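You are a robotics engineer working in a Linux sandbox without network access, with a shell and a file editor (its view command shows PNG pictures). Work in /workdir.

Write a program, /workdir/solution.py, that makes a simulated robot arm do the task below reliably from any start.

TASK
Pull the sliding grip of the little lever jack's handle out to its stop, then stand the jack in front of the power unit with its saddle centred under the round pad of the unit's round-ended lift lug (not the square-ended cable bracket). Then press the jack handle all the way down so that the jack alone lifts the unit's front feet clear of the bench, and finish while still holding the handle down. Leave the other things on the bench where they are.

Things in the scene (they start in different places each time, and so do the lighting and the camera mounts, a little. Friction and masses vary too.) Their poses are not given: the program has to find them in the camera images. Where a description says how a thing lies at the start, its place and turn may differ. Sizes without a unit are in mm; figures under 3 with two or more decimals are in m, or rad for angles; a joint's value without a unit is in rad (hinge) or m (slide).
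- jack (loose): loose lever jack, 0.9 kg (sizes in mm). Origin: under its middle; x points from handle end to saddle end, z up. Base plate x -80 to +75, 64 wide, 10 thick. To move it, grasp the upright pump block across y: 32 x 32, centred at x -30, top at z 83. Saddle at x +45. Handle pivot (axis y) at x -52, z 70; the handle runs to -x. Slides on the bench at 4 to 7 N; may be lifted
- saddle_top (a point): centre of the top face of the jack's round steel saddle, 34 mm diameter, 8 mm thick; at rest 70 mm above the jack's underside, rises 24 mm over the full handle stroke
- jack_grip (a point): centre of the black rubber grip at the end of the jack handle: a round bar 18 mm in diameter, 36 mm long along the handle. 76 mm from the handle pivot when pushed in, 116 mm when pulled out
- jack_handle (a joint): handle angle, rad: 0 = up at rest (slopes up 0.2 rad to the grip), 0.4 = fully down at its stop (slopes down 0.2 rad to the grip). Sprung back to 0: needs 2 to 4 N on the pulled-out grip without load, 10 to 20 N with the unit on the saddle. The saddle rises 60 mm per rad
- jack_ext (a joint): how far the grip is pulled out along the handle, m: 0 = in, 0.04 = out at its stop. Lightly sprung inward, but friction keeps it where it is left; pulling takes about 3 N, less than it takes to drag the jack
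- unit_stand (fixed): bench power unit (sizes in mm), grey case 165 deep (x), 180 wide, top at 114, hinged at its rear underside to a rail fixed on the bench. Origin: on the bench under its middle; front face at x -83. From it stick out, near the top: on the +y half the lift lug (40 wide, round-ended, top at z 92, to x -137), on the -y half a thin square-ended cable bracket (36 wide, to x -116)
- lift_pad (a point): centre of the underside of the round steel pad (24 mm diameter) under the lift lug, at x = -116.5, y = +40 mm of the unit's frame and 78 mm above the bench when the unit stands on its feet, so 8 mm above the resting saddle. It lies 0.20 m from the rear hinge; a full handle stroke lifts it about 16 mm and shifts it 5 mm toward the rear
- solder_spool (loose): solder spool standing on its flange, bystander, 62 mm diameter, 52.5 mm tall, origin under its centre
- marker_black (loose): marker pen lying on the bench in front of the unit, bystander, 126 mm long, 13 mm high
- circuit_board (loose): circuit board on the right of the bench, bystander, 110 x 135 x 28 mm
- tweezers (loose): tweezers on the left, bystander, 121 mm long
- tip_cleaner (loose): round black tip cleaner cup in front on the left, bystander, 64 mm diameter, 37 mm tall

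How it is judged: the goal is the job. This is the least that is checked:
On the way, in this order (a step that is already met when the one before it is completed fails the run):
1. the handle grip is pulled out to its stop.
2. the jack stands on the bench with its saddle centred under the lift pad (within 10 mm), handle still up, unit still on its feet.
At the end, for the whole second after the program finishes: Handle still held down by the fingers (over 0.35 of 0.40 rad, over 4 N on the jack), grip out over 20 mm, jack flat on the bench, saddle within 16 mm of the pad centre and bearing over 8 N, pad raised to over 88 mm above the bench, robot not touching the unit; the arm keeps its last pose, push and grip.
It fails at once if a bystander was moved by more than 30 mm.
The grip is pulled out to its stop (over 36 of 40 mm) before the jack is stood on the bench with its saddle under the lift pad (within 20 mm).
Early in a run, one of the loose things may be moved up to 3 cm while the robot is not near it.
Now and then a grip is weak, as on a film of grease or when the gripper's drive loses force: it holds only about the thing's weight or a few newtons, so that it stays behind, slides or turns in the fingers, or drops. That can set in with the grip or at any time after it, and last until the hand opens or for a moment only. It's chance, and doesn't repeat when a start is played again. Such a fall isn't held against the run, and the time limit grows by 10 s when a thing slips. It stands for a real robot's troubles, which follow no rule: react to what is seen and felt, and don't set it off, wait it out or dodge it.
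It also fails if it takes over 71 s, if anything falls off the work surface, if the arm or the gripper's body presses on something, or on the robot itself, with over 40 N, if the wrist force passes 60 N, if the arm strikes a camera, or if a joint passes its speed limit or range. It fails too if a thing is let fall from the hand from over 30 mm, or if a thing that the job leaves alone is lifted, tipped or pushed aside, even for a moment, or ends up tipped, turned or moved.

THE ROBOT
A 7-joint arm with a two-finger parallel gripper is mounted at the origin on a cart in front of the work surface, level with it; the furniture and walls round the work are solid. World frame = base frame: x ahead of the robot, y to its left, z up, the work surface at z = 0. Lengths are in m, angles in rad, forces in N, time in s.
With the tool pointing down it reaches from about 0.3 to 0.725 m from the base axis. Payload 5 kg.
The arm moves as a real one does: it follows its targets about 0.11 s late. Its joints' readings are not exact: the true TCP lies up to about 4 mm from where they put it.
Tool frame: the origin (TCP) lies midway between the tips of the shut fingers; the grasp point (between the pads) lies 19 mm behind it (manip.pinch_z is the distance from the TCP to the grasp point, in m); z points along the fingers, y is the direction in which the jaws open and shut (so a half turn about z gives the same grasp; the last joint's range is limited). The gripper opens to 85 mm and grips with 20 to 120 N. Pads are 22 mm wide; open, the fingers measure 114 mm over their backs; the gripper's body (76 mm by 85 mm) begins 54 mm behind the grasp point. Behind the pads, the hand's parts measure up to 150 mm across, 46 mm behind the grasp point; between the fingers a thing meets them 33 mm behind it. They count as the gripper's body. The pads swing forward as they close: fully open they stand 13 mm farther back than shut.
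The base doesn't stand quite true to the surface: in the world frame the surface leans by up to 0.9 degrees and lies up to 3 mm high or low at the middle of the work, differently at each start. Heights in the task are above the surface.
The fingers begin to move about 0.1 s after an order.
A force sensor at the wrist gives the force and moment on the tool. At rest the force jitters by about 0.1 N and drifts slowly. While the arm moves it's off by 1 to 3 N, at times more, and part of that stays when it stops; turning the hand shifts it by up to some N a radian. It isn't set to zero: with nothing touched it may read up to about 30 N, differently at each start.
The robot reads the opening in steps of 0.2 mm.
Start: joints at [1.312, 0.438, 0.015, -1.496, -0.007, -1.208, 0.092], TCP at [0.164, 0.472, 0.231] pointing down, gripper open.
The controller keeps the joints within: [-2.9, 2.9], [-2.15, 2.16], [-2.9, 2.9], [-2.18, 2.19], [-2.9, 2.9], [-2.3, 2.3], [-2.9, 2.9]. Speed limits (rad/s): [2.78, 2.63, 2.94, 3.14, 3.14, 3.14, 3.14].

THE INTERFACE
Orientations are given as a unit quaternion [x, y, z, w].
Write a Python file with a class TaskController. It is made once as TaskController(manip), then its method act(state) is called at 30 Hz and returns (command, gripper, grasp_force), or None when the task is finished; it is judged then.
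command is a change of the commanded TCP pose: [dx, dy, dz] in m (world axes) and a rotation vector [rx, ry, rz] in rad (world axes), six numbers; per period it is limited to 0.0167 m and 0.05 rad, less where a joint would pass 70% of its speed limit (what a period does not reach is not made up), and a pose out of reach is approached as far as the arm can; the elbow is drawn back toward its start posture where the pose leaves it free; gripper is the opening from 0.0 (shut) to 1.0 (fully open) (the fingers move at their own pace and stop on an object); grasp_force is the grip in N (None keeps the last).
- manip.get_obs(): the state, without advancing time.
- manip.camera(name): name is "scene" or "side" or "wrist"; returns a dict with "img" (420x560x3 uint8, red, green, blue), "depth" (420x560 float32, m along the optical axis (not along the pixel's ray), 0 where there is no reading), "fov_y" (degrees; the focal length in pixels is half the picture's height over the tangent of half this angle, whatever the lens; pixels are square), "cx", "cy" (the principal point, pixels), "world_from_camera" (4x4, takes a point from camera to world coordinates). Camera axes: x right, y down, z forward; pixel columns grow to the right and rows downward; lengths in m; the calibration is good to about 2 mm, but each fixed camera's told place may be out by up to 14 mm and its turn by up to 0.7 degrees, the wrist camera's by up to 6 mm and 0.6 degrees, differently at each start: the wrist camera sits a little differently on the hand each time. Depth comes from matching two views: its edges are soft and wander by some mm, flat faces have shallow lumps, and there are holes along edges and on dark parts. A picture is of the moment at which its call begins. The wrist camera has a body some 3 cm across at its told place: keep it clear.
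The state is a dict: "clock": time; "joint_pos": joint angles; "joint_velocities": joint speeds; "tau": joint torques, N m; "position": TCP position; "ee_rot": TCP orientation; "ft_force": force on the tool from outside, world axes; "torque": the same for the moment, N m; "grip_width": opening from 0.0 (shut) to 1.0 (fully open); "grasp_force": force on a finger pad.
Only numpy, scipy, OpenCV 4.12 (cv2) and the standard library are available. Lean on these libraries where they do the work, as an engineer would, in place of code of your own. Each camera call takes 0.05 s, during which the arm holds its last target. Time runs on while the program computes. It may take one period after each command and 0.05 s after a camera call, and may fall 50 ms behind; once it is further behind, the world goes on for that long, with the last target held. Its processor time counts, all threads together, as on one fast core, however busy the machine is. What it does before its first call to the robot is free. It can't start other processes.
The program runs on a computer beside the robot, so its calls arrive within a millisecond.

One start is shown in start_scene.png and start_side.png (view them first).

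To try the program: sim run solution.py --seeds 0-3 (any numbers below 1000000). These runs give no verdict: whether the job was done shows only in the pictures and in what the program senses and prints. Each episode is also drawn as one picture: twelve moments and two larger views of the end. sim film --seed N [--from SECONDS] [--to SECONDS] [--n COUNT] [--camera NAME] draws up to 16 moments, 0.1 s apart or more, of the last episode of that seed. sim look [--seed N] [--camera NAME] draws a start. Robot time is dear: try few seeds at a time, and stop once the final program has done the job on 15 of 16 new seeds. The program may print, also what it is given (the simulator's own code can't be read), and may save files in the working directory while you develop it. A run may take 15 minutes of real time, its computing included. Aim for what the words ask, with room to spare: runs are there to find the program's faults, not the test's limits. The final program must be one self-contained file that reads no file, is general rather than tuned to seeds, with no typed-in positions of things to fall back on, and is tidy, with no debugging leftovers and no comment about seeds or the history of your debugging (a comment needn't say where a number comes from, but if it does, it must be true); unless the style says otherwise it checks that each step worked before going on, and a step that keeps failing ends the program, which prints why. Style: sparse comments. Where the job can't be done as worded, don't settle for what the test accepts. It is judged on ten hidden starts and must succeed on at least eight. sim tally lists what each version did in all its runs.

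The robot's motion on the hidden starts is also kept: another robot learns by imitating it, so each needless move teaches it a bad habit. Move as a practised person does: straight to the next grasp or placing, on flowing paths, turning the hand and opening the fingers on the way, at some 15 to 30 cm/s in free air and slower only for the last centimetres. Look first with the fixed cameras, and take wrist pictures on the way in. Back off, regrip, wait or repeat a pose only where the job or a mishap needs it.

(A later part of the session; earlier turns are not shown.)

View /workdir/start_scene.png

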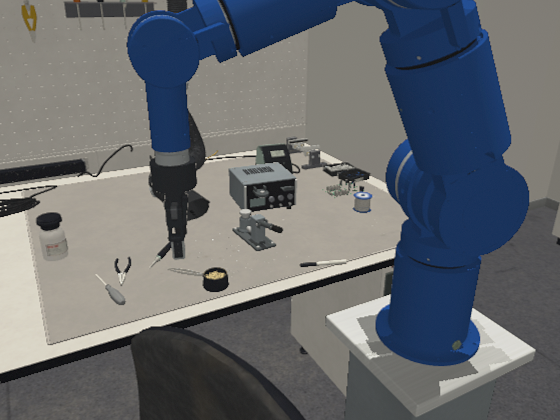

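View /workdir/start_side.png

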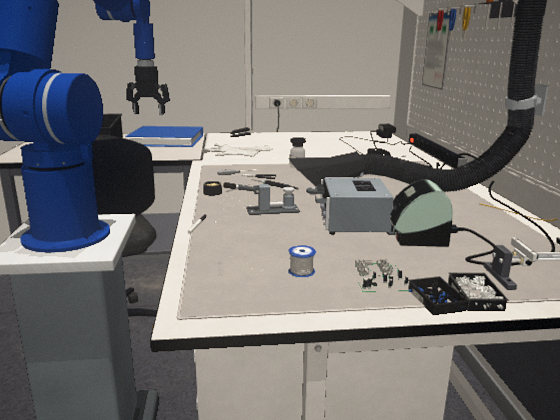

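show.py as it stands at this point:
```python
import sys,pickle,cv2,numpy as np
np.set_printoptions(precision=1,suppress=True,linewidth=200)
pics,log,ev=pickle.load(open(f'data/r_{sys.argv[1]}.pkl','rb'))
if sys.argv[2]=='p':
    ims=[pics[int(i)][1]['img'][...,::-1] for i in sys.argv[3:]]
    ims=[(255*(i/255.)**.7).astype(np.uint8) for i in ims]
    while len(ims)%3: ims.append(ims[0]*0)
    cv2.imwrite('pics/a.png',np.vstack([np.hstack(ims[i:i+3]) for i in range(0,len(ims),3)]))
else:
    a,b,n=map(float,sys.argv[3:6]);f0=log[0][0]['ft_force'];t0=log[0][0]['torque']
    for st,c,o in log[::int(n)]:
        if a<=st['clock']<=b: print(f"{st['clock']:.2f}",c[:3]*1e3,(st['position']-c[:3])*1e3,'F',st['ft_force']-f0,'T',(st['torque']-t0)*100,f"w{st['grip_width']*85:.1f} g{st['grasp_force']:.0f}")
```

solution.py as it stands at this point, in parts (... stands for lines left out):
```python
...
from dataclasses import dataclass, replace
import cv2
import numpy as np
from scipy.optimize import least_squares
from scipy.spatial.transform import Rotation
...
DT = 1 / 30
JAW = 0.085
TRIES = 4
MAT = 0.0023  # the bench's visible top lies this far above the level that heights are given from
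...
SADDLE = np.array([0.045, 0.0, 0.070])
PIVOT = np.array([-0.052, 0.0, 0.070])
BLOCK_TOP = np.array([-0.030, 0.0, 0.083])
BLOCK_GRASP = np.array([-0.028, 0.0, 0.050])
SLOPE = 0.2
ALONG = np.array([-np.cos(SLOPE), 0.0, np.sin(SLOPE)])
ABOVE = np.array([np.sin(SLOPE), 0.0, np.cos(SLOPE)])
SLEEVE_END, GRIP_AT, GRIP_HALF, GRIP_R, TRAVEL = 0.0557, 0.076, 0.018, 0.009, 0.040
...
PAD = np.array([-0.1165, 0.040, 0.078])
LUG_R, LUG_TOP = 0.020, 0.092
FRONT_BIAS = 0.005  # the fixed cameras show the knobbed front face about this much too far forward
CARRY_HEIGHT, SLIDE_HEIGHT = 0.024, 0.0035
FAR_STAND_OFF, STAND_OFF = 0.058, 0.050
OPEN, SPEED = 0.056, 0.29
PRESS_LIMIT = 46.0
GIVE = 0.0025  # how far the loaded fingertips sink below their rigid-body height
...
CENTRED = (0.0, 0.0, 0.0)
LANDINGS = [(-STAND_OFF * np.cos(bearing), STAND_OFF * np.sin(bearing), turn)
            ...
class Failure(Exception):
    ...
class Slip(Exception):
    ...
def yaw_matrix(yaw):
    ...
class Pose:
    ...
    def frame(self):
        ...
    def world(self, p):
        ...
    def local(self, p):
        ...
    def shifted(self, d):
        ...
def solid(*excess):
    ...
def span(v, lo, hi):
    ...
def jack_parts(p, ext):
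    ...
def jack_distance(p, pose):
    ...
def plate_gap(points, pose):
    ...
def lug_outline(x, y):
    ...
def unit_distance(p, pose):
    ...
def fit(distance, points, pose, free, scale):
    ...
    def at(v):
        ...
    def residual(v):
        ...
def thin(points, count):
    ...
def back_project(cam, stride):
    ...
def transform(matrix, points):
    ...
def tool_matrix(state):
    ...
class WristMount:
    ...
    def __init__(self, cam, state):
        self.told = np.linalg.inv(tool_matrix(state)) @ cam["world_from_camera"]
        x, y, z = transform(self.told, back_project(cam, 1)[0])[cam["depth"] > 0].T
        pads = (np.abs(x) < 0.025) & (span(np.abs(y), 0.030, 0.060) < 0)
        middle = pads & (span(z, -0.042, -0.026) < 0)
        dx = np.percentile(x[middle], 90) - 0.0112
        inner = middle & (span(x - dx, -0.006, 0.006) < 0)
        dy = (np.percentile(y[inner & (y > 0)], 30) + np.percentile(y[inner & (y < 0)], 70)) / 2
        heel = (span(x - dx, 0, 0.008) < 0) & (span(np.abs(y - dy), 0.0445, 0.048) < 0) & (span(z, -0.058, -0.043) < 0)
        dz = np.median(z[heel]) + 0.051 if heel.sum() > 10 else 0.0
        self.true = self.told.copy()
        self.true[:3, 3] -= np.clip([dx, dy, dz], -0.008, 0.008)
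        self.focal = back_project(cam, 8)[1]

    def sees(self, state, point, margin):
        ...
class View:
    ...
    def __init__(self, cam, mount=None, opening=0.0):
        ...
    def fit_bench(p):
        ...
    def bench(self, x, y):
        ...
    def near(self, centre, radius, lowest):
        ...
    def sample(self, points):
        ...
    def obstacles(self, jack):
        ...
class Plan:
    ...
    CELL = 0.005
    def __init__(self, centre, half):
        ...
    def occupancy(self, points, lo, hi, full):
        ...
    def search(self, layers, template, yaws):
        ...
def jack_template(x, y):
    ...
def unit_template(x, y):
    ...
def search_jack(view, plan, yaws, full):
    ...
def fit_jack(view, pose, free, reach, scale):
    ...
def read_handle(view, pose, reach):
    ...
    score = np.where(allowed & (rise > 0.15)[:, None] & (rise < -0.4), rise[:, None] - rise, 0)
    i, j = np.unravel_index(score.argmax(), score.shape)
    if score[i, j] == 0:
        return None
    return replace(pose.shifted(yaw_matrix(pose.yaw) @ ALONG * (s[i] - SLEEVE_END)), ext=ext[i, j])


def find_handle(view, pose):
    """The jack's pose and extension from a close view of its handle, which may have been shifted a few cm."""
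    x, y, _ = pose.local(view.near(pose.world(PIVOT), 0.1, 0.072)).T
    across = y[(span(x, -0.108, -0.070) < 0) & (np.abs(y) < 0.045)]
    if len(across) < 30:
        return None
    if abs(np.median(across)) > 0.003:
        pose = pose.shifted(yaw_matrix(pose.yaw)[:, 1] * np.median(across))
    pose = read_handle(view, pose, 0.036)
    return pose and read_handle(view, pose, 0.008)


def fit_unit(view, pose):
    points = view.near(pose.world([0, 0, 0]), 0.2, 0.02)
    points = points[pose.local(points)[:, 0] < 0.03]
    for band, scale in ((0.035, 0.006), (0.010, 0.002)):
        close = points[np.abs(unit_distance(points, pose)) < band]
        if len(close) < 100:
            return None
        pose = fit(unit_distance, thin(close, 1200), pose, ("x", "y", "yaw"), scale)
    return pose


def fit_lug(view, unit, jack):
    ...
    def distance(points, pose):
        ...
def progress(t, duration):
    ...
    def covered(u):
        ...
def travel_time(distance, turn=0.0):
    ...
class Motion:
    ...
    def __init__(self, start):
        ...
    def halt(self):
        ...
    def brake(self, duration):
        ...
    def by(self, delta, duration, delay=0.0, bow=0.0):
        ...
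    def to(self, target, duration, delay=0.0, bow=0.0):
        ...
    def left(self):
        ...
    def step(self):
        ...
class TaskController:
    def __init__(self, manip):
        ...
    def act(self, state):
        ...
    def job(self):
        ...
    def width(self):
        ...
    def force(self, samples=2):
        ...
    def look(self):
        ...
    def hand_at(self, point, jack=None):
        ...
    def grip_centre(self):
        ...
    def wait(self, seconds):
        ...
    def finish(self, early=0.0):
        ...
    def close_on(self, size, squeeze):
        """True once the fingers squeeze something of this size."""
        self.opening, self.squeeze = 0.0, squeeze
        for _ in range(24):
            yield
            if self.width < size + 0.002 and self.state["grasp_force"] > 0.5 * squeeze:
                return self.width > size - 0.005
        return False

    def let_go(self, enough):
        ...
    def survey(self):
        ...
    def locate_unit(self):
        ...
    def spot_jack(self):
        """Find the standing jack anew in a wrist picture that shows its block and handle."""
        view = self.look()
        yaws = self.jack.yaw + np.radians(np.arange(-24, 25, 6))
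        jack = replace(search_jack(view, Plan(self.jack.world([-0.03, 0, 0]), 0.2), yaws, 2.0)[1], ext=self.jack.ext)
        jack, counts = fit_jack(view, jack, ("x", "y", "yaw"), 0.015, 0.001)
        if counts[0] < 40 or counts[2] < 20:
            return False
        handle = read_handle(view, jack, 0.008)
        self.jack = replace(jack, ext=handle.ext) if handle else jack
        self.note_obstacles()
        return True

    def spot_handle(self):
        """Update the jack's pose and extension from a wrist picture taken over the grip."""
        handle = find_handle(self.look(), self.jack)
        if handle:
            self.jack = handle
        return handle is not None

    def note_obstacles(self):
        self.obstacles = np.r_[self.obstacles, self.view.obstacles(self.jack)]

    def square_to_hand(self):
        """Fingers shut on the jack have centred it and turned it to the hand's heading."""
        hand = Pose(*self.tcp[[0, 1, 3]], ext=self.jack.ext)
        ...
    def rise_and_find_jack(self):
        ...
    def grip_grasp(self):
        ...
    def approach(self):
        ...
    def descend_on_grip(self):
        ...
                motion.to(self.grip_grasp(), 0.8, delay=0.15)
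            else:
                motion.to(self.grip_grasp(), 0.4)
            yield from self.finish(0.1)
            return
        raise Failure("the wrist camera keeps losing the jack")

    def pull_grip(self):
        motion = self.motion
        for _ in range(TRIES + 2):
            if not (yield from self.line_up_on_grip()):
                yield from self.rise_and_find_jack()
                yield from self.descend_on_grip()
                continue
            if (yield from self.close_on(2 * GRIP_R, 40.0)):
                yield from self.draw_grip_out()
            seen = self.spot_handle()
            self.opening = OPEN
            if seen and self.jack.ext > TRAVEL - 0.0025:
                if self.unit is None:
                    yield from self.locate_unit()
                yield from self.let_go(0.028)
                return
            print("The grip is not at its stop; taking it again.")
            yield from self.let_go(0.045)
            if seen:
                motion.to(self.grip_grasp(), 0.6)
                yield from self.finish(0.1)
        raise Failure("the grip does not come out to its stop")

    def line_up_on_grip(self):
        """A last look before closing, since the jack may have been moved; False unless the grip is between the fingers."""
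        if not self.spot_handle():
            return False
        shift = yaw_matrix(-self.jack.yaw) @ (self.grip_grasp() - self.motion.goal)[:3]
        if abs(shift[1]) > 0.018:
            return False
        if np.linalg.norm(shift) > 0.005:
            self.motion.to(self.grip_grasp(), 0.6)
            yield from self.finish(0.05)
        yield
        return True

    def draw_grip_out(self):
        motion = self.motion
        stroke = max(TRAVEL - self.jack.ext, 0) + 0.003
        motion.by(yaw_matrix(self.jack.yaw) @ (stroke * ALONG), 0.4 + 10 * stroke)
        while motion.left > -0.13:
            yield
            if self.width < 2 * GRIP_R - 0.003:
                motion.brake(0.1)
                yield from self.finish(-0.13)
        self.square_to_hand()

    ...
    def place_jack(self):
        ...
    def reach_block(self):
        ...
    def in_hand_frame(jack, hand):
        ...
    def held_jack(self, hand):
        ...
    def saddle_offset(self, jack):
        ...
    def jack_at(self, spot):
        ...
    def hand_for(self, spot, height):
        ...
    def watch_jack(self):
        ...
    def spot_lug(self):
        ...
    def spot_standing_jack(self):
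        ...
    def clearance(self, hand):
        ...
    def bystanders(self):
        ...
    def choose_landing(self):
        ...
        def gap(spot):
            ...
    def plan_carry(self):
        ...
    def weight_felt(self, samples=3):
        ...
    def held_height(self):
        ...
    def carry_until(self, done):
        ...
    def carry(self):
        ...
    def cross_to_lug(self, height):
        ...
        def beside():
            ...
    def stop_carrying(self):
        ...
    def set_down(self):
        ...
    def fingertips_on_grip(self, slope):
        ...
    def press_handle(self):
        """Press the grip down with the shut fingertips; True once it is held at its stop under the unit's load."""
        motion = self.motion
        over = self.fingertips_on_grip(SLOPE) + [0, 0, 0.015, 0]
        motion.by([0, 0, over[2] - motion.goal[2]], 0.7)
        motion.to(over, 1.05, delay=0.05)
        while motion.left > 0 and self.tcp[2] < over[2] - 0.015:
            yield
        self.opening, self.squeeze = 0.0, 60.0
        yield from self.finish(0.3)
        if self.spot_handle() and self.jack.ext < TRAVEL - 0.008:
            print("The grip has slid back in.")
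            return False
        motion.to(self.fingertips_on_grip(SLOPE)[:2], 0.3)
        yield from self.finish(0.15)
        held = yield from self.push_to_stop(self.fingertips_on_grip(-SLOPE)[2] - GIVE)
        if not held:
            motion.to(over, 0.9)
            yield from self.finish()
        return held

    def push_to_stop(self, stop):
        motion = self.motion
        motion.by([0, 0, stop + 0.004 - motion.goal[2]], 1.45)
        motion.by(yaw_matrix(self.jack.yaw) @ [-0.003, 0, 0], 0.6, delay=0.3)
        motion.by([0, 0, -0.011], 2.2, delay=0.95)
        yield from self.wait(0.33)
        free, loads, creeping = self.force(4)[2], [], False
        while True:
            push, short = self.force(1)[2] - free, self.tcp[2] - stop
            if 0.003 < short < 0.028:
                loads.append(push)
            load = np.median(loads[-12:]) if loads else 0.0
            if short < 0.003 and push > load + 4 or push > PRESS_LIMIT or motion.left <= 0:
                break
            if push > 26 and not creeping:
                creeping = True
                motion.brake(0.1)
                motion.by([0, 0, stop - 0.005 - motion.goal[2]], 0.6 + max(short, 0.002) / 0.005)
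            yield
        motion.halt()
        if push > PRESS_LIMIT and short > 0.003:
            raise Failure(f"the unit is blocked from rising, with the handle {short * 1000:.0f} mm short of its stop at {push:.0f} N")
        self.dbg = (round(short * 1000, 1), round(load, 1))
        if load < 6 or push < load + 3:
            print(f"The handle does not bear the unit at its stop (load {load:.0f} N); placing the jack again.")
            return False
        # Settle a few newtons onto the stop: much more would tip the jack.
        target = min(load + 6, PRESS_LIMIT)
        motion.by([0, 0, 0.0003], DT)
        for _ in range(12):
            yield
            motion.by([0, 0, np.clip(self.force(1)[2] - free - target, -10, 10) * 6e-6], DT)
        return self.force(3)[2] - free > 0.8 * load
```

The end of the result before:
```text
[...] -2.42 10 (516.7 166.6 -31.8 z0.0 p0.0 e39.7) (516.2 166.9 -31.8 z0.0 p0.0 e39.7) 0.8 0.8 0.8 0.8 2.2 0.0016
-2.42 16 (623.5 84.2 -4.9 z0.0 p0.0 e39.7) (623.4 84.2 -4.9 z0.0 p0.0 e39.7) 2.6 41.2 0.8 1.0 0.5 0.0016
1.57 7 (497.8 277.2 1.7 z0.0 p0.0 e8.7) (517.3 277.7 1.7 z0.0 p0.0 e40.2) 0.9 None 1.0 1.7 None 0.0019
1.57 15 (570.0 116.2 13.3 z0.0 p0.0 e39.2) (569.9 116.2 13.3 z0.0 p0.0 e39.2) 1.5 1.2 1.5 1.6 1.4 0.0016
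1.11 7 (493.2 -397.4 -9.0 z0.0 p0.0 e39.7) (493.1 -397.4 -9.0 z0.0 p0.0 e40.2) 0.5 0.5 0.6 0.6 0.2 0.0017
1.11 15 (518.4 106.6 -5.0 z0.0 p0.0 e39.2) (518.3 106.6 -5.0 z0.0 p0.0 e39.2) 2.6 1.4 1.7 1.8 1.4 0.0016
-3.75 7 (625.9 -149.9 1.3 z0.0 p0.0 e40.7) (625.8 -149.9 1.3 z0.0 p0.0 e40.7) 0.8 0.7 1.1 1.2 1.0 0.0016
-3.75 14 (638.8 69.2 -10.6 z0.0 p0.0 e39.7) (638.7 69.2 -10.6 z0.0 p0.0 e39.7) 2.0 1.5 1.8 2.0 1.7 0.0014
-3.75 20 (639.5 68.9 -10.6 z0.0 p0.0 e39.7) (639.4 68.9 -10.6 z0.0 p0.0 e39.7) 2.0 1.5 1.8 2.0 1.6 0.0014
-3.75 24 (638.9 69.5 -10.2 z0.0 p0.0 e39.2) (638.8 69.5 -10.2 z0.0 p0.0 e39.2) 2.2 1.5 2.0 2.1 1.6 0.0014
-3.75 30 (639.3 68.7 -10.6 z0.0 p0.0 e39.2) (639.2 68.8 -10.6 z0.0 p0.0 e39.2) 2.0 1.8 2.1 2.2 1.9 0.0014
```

```bash
cd /workdir; python3 - <<'E'
s=open('solution.py').read()
def R(a,b):
    global s
    assert s.count(a)==1,a
    s=s.replace(a,b)
def between(a,b,new):
    global s
    i=s.index(a);j=s.index(b,i) if b else len(s)
    s=s[:i]+new+s[j:]
between("def find_handle(","def fit_unit(",'''def centre_on_handle(view, pose):
    """Shift the jack's pose sideways onto the handle, if a close view shows that clearly elsewhere."""
    x, y, _ = pose.local(view.near(pose.world(PIVOT), 0.1, 0.072)).T
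    across = y[(span(x, -0.108, -0.070) < 0) & (np.abs(y) < 0.045)]
    if len(across) < 30:
        return None
    shift = np.median(across)
    return pose.shifted(yaw_matrix(pose.yaw)[:, 1] * shift) if abs(shift) > 0.004 else pose


''')
between("    def spot_handle(","    def note_obstacles",'''    def spot_handle(self, view, reach):
        """Update the jack's place along its axis, and its extension, from a wrist picture taken over the grip."""
        handle = read_handle(view, self.jack, reach)
        handle = handle and read_handle(view, handle, 0.008)
        self.jack = handle or self.jack
        return handle is not None

''')
between("    def pull_grip(","    def draw_grip_out",'''    def pull_grip(self):
        for _ in range(TRIES + 1):
            seen = False
            if (yield from self.line_up_on_grip()):
                if (yield from self.close_on(2 * GRIP_R, 40.0)):
                    yield from self.draw_grip_out()
                seen = self.spot_handle(self.look(), 0.036)
            self.opening = OPEN
            if not seen:
                yield from self.let_go(0.028)
                yield from self.rise_and_find_jack()
            if self.jack.ext > TRAVEL - 0.0025:
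                if self.unit is None:
                    yield
                    yield from self.locate_unit()
                yield from self.let_go(0.028)
                return
            print(f"The grip is out only {self.jack.ext * 1000:.0f} mm; taking it again.")
            if seen:
                yield from self.let_go(0.028)
                self.motion.to(self.grip_grasp(), 0.6)
                yield from self.finish(0.1)
            else:
                yield from self.descend_on_grip()
        raise Failure("the grip does not come out to its stop")

    def line_up_on_grip(self):
        """A last look before closing, since the jack may have been moved; False unless the grip is between the fingers."""
        jack = centre_on_handle(self.look(), self.jack)
        if jack is None:
            return False
        self.jack = jack
        self.spot_handle(self.view, 0.036)
        shift = yaw_matrix(-jack.yaw) @ (self.grip_grasp() - self.motion.goal)[:3]
        if abs(shift[1]) > 0.018:
            return False
        if np.linalg.norm(shift) > 0.006:
            self.motion.to(self.grip_grasp(), 0.6)
            yield from self.finish(0.05)
        return True

''')
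R("if self.spot_handle() and","if self.spot_handle(self.look(), 0.012) and")
R("                return False\n            yield\n            if np.linalg.norm((self.hand_at","                return False\n            if np.linalg.norm((self.hand_at")
R("            if short < 0.003 and push > load + 4 or push > PRESS_LIMIT or motion.left <= 0:\n","            at_stop = short < 0.007 and push > load + (4 if short < 0.003 else 9)\n            if at_stop or push > PRESS_LIMIT or motion.left <= 0:\n")
R("if load < 6 or push < load + 3:","if load < 6 or not at_stop:")
open('solution.py','w').write(s)
E
python3 - <<'E'
import re,sys
sys.path.insert(0,'/workdir')
s=open('/workdir/solution.py').read().replace("        dz = np.median","        print(heel.sum(),end=' ')\n        dz = np.median")
exec(s)
import pickle
for i in range(8):
    d=pickle.load(open(f'/workdir/data/p{i}.pkl','rb'));WristMount(d['wrist'],d['st'])
E
cat > go.sh <<'E'
sim run ${2:-dev.py} --seeds $1 > out.txt; grep -v drawn out.txt; K=$(grep -o 'log [-0-9.]*' out.txt | cut -d' ' -f2); python3 ev.py $K
E
sh go.sh 4-7
```

```text
72 57 30 105 78 71 32 42 seed 4: ran (14.84 s, 0.26 s of it while the program computed)
  peaks (forces smoothed over 0.04 s; joint_speed as a share of its limit): {'wrist_N': 46.64, 'joint_speed': 0.29}
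  printed:
    0.00 #2 survey None J(599.5 -149.4 1.6 z0.0 p0.0 e0.0)
    2.74 #3 spot_jack True J(611.8 -139.2 1.8 z0.0 p0.0 e10.7)
    3.52 #4 spot_jack True J(629.1 -148.9 1.4 z0.0 p0.0 e10.7)
    4.44 #5 spot_handle True J(628.0 -148.9 1.4 z0.0 p0.0 e10.7)
    5.76 #6 spot_handle True J(625.5 -149.7 1.4 z0.0 p0.0 e40.7)
    6.94 #9 spot_standin True J(624.2 -150.4 1.4 z0.0 p0.0 e40.7) pad[682.5  61.9] off[  25.8 -210. ] False
    7.76 #10 watch_jack None J(622.1 -148.0 1.4 z17.0 p0.5 e40.7) pad[682.5  61.9] off[  23.8 -208. ] False
    8.51 #11 watch_jack None J(563.2 -3.6 -5.6 z26.7 p0.5 e40.7) pad[682.5  61.9] off[-59.7 -82.3] False
    8.72 #12 watch_jack None J(574.9 40.2 -8.2 z29.2 p-0.0 e40.7) pad[681.8  60.1] off[-56.5 -37.3] True
    9.61 #13 watch_jack None J(596.7 77.4 -10.6 z5.6 p0.1 e40.7) pad[682.7  61.2] off[-42.4   0.1] True
    9.99 #14 watch_jack None J(620.1 72.9 -10.6 z4.6 p0.2 e40.7) pad[683.   60.6] off[-18.8   0.6] True
    11.04 #15 spot_standin True J(638.9 68.9 -10.6 z0.0 p0.0 e40.7) pad[683.3  60.1] off[-0.3  0.5] True
    11.93 #16 spot_handle True J(638.7 68.8 -10.6 z0.0 p0.0 e39.7) pad[683.3  60.1] off[-0.4  0.4] True
    Giving up: the unit is blocked from rising, with the handle 8 mm short of its stop at 47 N.
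    log -3.75 end 13.44 
seed 5: ran (16.01 s, 0.28 s of it while the program computed)
  peaks (forces smoothed over 0.04 s; joint_speed as a share of its limit): {'wrist_N': 27.47, 'joint_speed': 0.36}
  printed:
    0.00 #2 survey None J(584.9 132.7 -31.7 z0.0 p0.0 e0.0)
    2.33 #3 spot_jack True J(584.9 127.7 -30.5 z0.0 p0.0 e2.7)
    2.94 #4 spot_jack True J(583.8 128.1 -30.6 z0.0 p0.0 e3.2)
    3.49 #5 spot_handle True J(582.8 128.7 -30.6 z0.0 p0.0 e2.2)
    4.38 #6 spot_handle True J(553.1 144.1 -30.9 z0.0 p0.0 e2.2)
    The grip is out only 2 mm; taking it again.
    5.19 #7 spot_handle True J(555.0 148.4 -30.9 z0.0 p0.0 e2.7)
    6.58 #8 spot_handle True J(549.6 148.2 -30.7 z0.0 p0.0 e38.7)
    7.72 #11 spot_standin True J(548.2 145.5 -30.7 z0.0 p0.0 e38.7) pad[675.9  82.4] off[-92.1  32.4] False
    8.54 #12 watch_jack None J(547.5 150.3 -30.4 z17.6 p0.5 e38.7) pad[675.9  82.4] off[-92.5  37.1] False
    8.96 #13 watch_jack None J(565.2 121.5 -17.1 z25.8 p0.2 e38.7) pad[675.9  82.4] off[-69.4  19.9] False
    9.84 #14 watch_jack None J(589.6 93.7 -4.8 z4.6 p0.2 e38.7) pad[670.   81.3] off[-35.9   5.5] True
    10.22 #15 watch_jack None J(609.5 85.0 -5.1 z4.6 p0.3 e38.7) pad[670.1  80.8] off[-15.4  -1.2] True
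    11.18 #16 spot_standin True J(623.8 84.3 -4.8 z0.0 p0.0 e38.7) pad[670.3  80.8] off[-1.6 -0.4] True
    12.06 #17 spot_handle True J(623.8 84.9 -4.8 z0.0 p0.0 e37.7) pad[670.3  80.8] off[-1.7  0.2] True
    log -2.42 end 14.61 (np.float64(0.9), np.float64(18.3))
seed 6: ran (15.8 s, 0.28 s of it while the program computed)
  peaks (forces smoothed over 0.04 s; joint_speed as a share of its limit): {'wrist_N': 25.28, 'joint_speed': 0.26}
  printed:
    0.00 #2 survey None J(511.5 282.8 2.4 z0.0 p0.0 e0.0)
    1.47 #3 spot_jack True J(498.3 276.6 1.4 z0.0 p0.0 e8.2)
    2.15 #4 spot_jack True J(497.8 275.4 1.6 z0.0 p0.0 e8.2)
    2.70 #5 spot_handle True J(497.7 275.4 1.6 z0.0 p0.0 e8.7)
    3.45 #6 spot_handle True J(521.7 275.5 1.6 z0.0 p0.0 e9.2)
    The grip is out only 9 mm; taking it again.
    4.27 #7 spot_handle True J(521.1 275.5 1.6 z0.0 p0.0 e8.7)
    5.62 #8 spot_handle True J(515.5 277.6 1.8 z0.0 p0.0 e39.2)
    6.77 #11 spot_standin True J(515.7 274.9 1.8 z0.0 p0.0 e39.2) pad[616.  128.1] off[-19.9 156.9] False
    7.58 #12 watch_jack None J(513.7 278.8 2.0 z19.0 p0.5 e39.2) pad[616.  128.1] off[-20.4 161.2] False
    8.17 #13 watch_jack None J(513.5 192.6 7.7 z23.8 p0.6 e39.2) pad[614.4 131.1] off[-38.7  78.7] True
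    8.38 #14 watch_jack None J(515.0 144.9 10.4 z25.0 p0.5 e39.2) pad[614.1 128.5] off[-47.2  36.4] True
    9.50 #15 watch_jack None J(526.1 109.1 13.3 z3.4 p0.2 e39.2) pad[614.1 127.3] off[-44.6   2.5] True
    9.88 #16 watch_jack None J(552.0 113.9 13.3 z4.5 p0.2 e39.2) pad[615.1 126.7] off[-19.2   2. ] True
    10.87 #17 spot_standin True J(570.7 117.0 13.3 z0.0 p0.0 e39.2) pad[615.5 126.7] off[-0.8  0.8] True
    11.75 #18 spot_handle True J(570.1 116.8 13.3 z0.0 p0.0 e38.2) pad[615.5 126.7] off[-1.4  0.8] True
    log 1.57 end 14.4 (np.float64(-0.0), np.float64(16.3))
seed 7: ran (17.45 s, 0.28 s of it while the program computed)
  peaks (forces smoothed over 0.04 s; joint_speed as a share of its limit): {'wrist_N': 27.47, 'joint_speed': 0.3}
  printed:
    0.00 #2 survey None J(501.8 -384.7 -10.2 z0.0 p0.0 e0.0)
    3.30 #3 spot_jack True J(499.0 -399.2 -9.0 z0.0 p0.0 e1.2)
    4.15 #4 spot_jack True J(495.8 -398.9 -9.0 z0.0 p0.0 e1.7)
    4.67 #5 spot_handle True J(495.3 -398.8 -9.0 z0.0 p0.0 e1.2)
    6.08 #6 spot_handle True J(491.9 -397.5 -8.8 z0.0 p0.0 e39.7)
    7.27 #9 spot_standin True J(492.8 -399.0 -8.8 z0.0 p0.0 e39.7) pad[559.4 100.6] off[  22.4 -506.6] False
    8.08 #10 watch_jack None J(493.8 -393.1 -8.6 z17.8 p0.6 e39.7) pad[559.4 100.6] off[  23.5 -500.4] False
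    9.17 #11 watch_jack None J(475.9 -161.9 -6.8 z24.5 p0.6 e39.7) pad[559.4 100.6] off[ -14.4 -270.2] False
    9.85 #12 watch_jack None J(462.5 24.7 -5.3 z26.2 p0.6 e39.7) pad[560.   99.7] off[-44.8 -83.4] True
    10.07 #13 watch_jack None J(457.4 70.1 -5.1 z26.0 p0.6 e39.7) pad[560.8 101.1] off[-54.5 -40. ] True
    11.18 #14 watch_jack None J(469.4 108.3 -5.1 z3.1 p0.5 e39.7) pad[561.8 102.8] off[-46.9  -2.7] True
    11.57 #15 watch_jack None J(497.7 108.2 -5.1 z4.1 p0.2 e39.7) pad[562.7 102.2] off[-20.1   0.2] True
    12.52 #16 spot_standin True J(517.1 106.6 -5.0 z0.0 p0.0 e39.7) pad[563.  101.7] off[-1.1  0.9] True
    13.40 #17 spot_handle True J(516.1 106.8 -4.9 z0.0 p0.0 e38.7) pad[563.  101.7] off[-2.2  1. ] True
    log 1.11 end 16.05 (np.float64(-0.1), np.float64(17.1))
4 run
-3.75 lift 14.2 maxF before press 37.9 at 7.4 final [-5.6  3.  47.4] vmax 0.33 lane gap 167
-2.42 lift 19.8 maxF before press 15.3 at 11.1 final [-1.2  2.7 25.5] vmax 0.32 lane gap 126
1.57 lift 16.1 maxF before press 14.8 at 7.2 final [-1.7  0.7 23.6] vmax 0.32 lane gap 70
1.11 lift 14.8 maxF before press 28.4 at 7.8 final [-3.8 -0.9 26.8] vmax 0.35 lane gap None
```

```bash
cd /workdir; python3 show.py -3.75 l 6.9 7.7 1; python3 show.py 1.11 l 7.3 8.0 1; python3 show.py -2.42 l 10.4 11.3 1
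```

```text
6.91 [ 597.  -150.4   51. ] [-4.3  0.5  3.8] F [ 1.3  1.8 -0.2] T [ 1.3 -9.5  4.7] w56.0 g0
6.94 [ 597.4 -150.4   50.9] [-1.5  0.6  2.8] F [1.1 1.7 0.3] T [ 1.9 -8.8  4.9] w56.0 g0
7.03 [ 597.5 -150.4   50.9] [1.8 0.9 1.3] F [ 0.5  1.3 -0.1] T [ 2.1 -7.4  4.2] w56.0 g0
7.06 [ 597.5 -150.4   50.9] [1.6 0.9 1.2] F [0.3 1.4 0. ] T [ 2.4 -5.7  4. ] w56.0 g0
7.09 [ 597.5 -150.4   50.9] [1.2 0.6 1.4] F [0.2 1.2 0.4] T [ 1.9 -5.8  5.1] w56.0 g0
7.12 [ 597.5 -150.4   50.9] [0.7 0.2 1.4] F [ 0.   1.1 -0.5] T [ 1.1 -2.8  4.6] w52.4 g0
7.16 [ 597.5 -150.4   50.9] [ 0.3 -0.2  1.4] F [0.1 1.1 0. ] T [ 0.4 -3.7  4.9] w47.7 g0
7.19 [ 597.5 -150.4   50.9] [ 0.2 -0.5  1.4] F [0.1 1.1 0.1] T [ 0.8 -4.1  4.8] w42.8 g0
7.22 [ 597.5 -150.4   50.9] [ 0.1 -0.6  1.4] F [ 0.   1.1 -0.1] T [ 0.7 -3.5  4.2] w37.9 g0
7.26 [ 597.5 -150.4   50.9] [ 0.1 -0.6  1.3] F [0.2 1.3 0.2] T [ 0.8 -4.2  4.6] w32.8 g0
7.29 [ 597.5 -150.4   51. ] [ 0.1 -0.7  1.3] F [-2.5 -0.6 14.4] T [-11.8  46.8   1.1] w31.4 g30
7.33 [ 597.5 -150.4   51.3] [ 0.1 -0.8  0.9] F [-2.5  0.8 19.5] T [ 9.1 39.7  4.2] w31.4 g31
7.36 [ 597.5 -150.4   52.1] [ 0.1 -0.8  0.1] F [-3.9  1.8 27. ] T [26.  57.   0.9] w31.4 g32
7.39 [ 597.5 -150.4   53.5] [ 0.1 -0.8 -1.3] F [-4.5  3.1 34.3] T [50.8 65.8  2.9] w31.4 g33
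7.42 [ 597.5 -150.4   55.6] [ 0.1 -0.8 -3.5] F [-4.4  4.3 37.4] T [44.6 63.4  4.1] w31.4 g33
7.46 [ 597.5 -150.4   58.3] [ 0.1 -0.8 -6.1] F [-1.8  3.9 37.2] T [34.3 12.6  5. ] w31.4 g33
7.49 [ 597.5 -150.4   61.3] [ 0.1 -0.8 -9.1] F [ 2.5 -0.9 12.5] T [-49.8 -64.1   5.3] w31.4 g30
7.53 [ 597.5 -150.4   64.5] [ -0.2  -0.5 -12.2] F [ 1.8 -0.2 -7.7] T [-34.9 -53.2  -0.7] w31.4 g27
7.56 [ 597.5 -150.4   67.6] [ -1.2   0.1 -14.7] F [ 1.7  0.5 -8.2] T [-18.3 -30.4   3.4] w31.4 g27
7.59 [ 597.4 -150.4   70.2] [ -2.6   0.8 -16.3] F [ -1.3   1.4 -10.4] T [ 4.9 30.6  4.6] w31.0 g66
7.62 [ 597.2 -150.2   72.3] [ -3.6   1.1 -16.5] F [ -1.    1.7 -10.7] T [ 4.  24.9  5.5] w31.0 g66
7.66 [ 596.5 -149.6   73.8] [ -3.3   0.7 -15.2] F [ -1.1   2.2 -10.2] T [ 5.7 29.4  5.2] w31.0 g66
7.69 [ 595.3 -148.4   74.6] [ -1.6  -0.4 -12.5] F [-0.5  1.6 -9.4] T [ 2.7 23.2  4.7] w31.0 g66
7.35 [ 464.2 -393.2   42.2] [-0.2 -2.   1.2] F [ 0.5 -0.7 -0.3] T [ -2.8  -4.8 -16.6] w56.0 g0
7.38 [ 464.2 -393.2   42.2] [-0.2 -1.8  1.2] F [ 0.1 -0.6 -0.2] T [ -2.   -3.5 -15.9] w56.0 g0
7.42 [ 464.2 -393.2   42.2] [-0.5 -1.7  1.3] F [-0.4 -0.9  0.3] T [ -2.2  -2.  -15.6] w56.0 g0
7.45 [ 464.2 -393.2   42.2] [-0.9 -1.7  1.3] F [-0.4 -1.  -0.2] T [ -0.9  -0.7 -15.9] w52.4 g0
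7.48 [ 464.2 -393.2   42.2] [-1.2 -1.7  1.3] F [-0.3 -1.  -0.2] T [ -2.6  -0.2 -16. ] w47.7 g0
7.52 [ 464.2 -393.2   42.2] [-1.2 -1.7  1.3] F [-0.3 -0.9  0.1] T [ -3.3  -0.2 -15.9] w42.8 g0
7.55 [ 464.2 -393.2   42.2] [-1.1 -1.5  1.2] F [-0.5 -1.3 -0.1] T [ -2.5   0.1 -16.7] w37.9 g0
7.58 [ 464.2 -393.2   42.2] [-0.8 -1.2  1.2] F [-0.4 -1.   0.1] T [ -3.3  -1.  -16.4] w32.8 g0
7.62 [ 464.2 -393.2   42.2] [-0.7 -1.1  1.2] F [-5.9 -5.8 17.8] T [-53.2  91.5 -40.8] w31.7 g25
7.65 [ 464.2 -393.2   42.5] [-0.7 -1.1  0.9] F [-7.9 -5.7 20.2] T [-46.3 119.9 -51.9] w31.7 g26
7.68 [ 464.2 -393.2   43.3] [-0.7 -1.1  0.1] F [-10.   -6.3  22.5] T [-57.4 151.3 -60.2] w31.7 g27
7.72 [ 464.2 -393.2   44.8] [-0.7 -1.1 -1.4] F [-10.7  -6.5  23.9] T [-60.7 161.6 -65. ] w31.7 g27
7.75 [ 464.2 -393.2   46.9] [-0.6 -1.  -3.5] F [-10.5  -7.2  24.7] T [-76.2 155.7 -68.8] w31.7 g28
7.78 [ 464.2 -393.2   49.5] [-0.7 -1.  -6.1] F [-9.2 -9.2 25.3] T [-118.9  130.8  -73.9] w31.7 g28
7.82 [ 464.2 -393.2   52.6] [-0.7 -0.9 -9.1] F [ -6.6 -11.3  18.9] T [-190.1   78.1  -77.7] w31.7 g26
7.85 [ 464.2 -393.2   55.8] [ -0.5  -0.2 -12.1] F [ 0.6 -6.4 -5.6] T [-104.2  -27.5  -31.3] w31.4 g25
7.88 [ 464.2 -393.2   58.8] [ -0.5   1.4 -14.5] F [ 0.8 -1.3 -8.2] T [ -6.5 -15.5 -21.4] w31.4 g26
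7.92 [ 464.2 -393.2   61.5] [ -0.8   3.2 -16.1] F [ -0.7  -0.1 -10.9] T [ 11.6  24.8 -15.2] w31.0 g65
7.95 [ 464.2 -393.    63.6] [ -0.9   4.7 -16.3] F [-0.6 -0.8 -9.8] T [  1.8  15.6 -15.8] w31.0 g65
7.98 [ 464.2 -392.6   65. ] [ -0.7   5.4 -15.3] F [ -0.6   0.4 -10.5] T [ 24.2  20.5 -13.9] w31.0 g65
10.41 [594.2  87.8  52.2] [-6.   0.1 -0.1] F [ 0.  -0.1 -9.4] T [ -8.9  25.5 -38.2] w31.0 g66
10.44 [595.3  87.6  52.2] [-6.   0.2  0.1] F [-0.3  0.1 -9.2] T [ -9.8  27.  -38.3] w31.0 g66
10.47 [596.1  87.5  52.2] [-5.2  0.4  0.4] F [ 0.5 -0.1 -9.1] T [ -9.9  20.2 -38.5] w31.0 g66
10.51 [596.7  87.4  52.2] [-3.9  0.5  0.7] F [ 0.8 -0.2 -9. ] T [ -8.4  10.1 -38.7] w31.0 g66
10.54 [597.1  87.3  52.2] [-2.4  0.7  1. ] F [ 1.6 -0.1 -8.8] T [ -9.7   3.3 -38.5] w31.0 g66
10.57 [597.4  87.3  52.1] [-1.2  0.7  1. ] F [ 1.7 -0.3 -9. ] T [-10.1   0.  -37.9] w31.0 g66
10.61 [597.5  87.2  52. ] [-0.4  0.6  1. ] F [ 1.6 -0.2 -9.2] T [ -9.5   0.  -37.6] w31.0 g66
10.64 [597.6  87.2  51.8] [0.1 0.6 1. ] F [ 1.5 -0.1 -9.2] T [ -9.5   4.2 -38.1] w31.0 g66
10.68 [597.6  87.2  51.5] [0.2 0.4 1. ] F [ 1.2 -0.4 -9.1] T [-10.1   7.6 -39. ] w31.0 g66
10.71 [597.6  87.2  51.1] [0.2 0.3 1.2] F [ 1.  -0.5 -9.1] T [-13.8  11.  -38.5] w31.0 g66
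10.74 [597.6  87.2  50.6] [0.1 0.3 1.4] F [ 0.9 -0.2 -9.3] T [ -9.8  14.  -38.1] w31.0 g66
10.78 [597.6  87.2  50.1] [-0.   0.2  1.7] F [ 1.  -0.5 -9.2] T [-10.9  14.1 -37.6] w31.0 g66
10.81 [597.6  87.2  49.6] [-0.1  0.2  2.1] F [ 1.2 -0.2 -9.1] T [ -7.8  12.1 -38.5] w31.0 g66
10.84 [597.6  87.2  49.1] [-0.2  0.2  2.4] F [ 1.  -0.4 -8.9] T [-10.8  12.5 -38.1] w31.0 g66
10.88 [597.6  87.2  48.7] [-0.2  0.2  2.6] F [ 1.  -0.2 -8.9] T [ -9.   10.7 -38.3] w31.0 g66
10.91 [597.6  87.2  48.4] [-0.4  0.2  2.6] F [ 0.8 -0.4 -8.9] T [-10.   11.1 -38. ] w31.0 g66
10.94 [597.6  87.2  48.2] [-0.6  0.2  2.4] F [ 1.1 -0.5 -9. ] T [ -8.8  11.5 -38.7] w31.0 g66
10.97 [597.6  87.2  48.1] [-0.8  0.1  2.1] F [ 1.2 -0.1 -8.9] T [ -9.1  10.2 -38.4] w31.0 g66
11.01 [597.6  87.2  48.5] [-1.   0.1  1.2] F [-1.8 -0.4 -3.5] T [ -1.9  26.  -35. ] w31.0 g66
11.04 [597.6  87.2  48.5] [-1.2  0.   0.8] F [-2.4 -0.8 -1.6] T [-10.5  31.1 -37. ] w31.0 g66
11.07 [597.6  87.2  48.5] [-1.4 -0.   0.5] F [-5.  -2.4  7.2] T [-19.2  75.7 -41.2] w31.0 g68
11.11 [597.6  87.2  48.5] [-1.4 -0.   0.4] F [-6.2 -3.4 13.6] T [-24.4  98.8 -43.1] w31.0 g68
11.14 [597.6  87.2  48.5] [-1.4  0.1  0.4] F [ 0.5 -0.1 -0.2] T [-12.3   2.2 -38.5] w34.6 g0
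11.18 [597.6  87.2  48.6] [-1.3  0.   0.3] F [ 0.8 -0.5 -0.1] T [-15.2  -0.3 -38.2] w39.2 g0
11.26 [597.6  87.2  48.9] [-0.4  0.3  0. ] F [ 1.3 -0.3  0.2] T [-14.1  -4.  -38.6] w51.5 g0
11.29 [597.5  87.2  49.8] [-0.1  0.3 -0.9] F [ 1.  -0.1  0.2] T [-12.3  -2.8 -38.5] w55.3 g0
```

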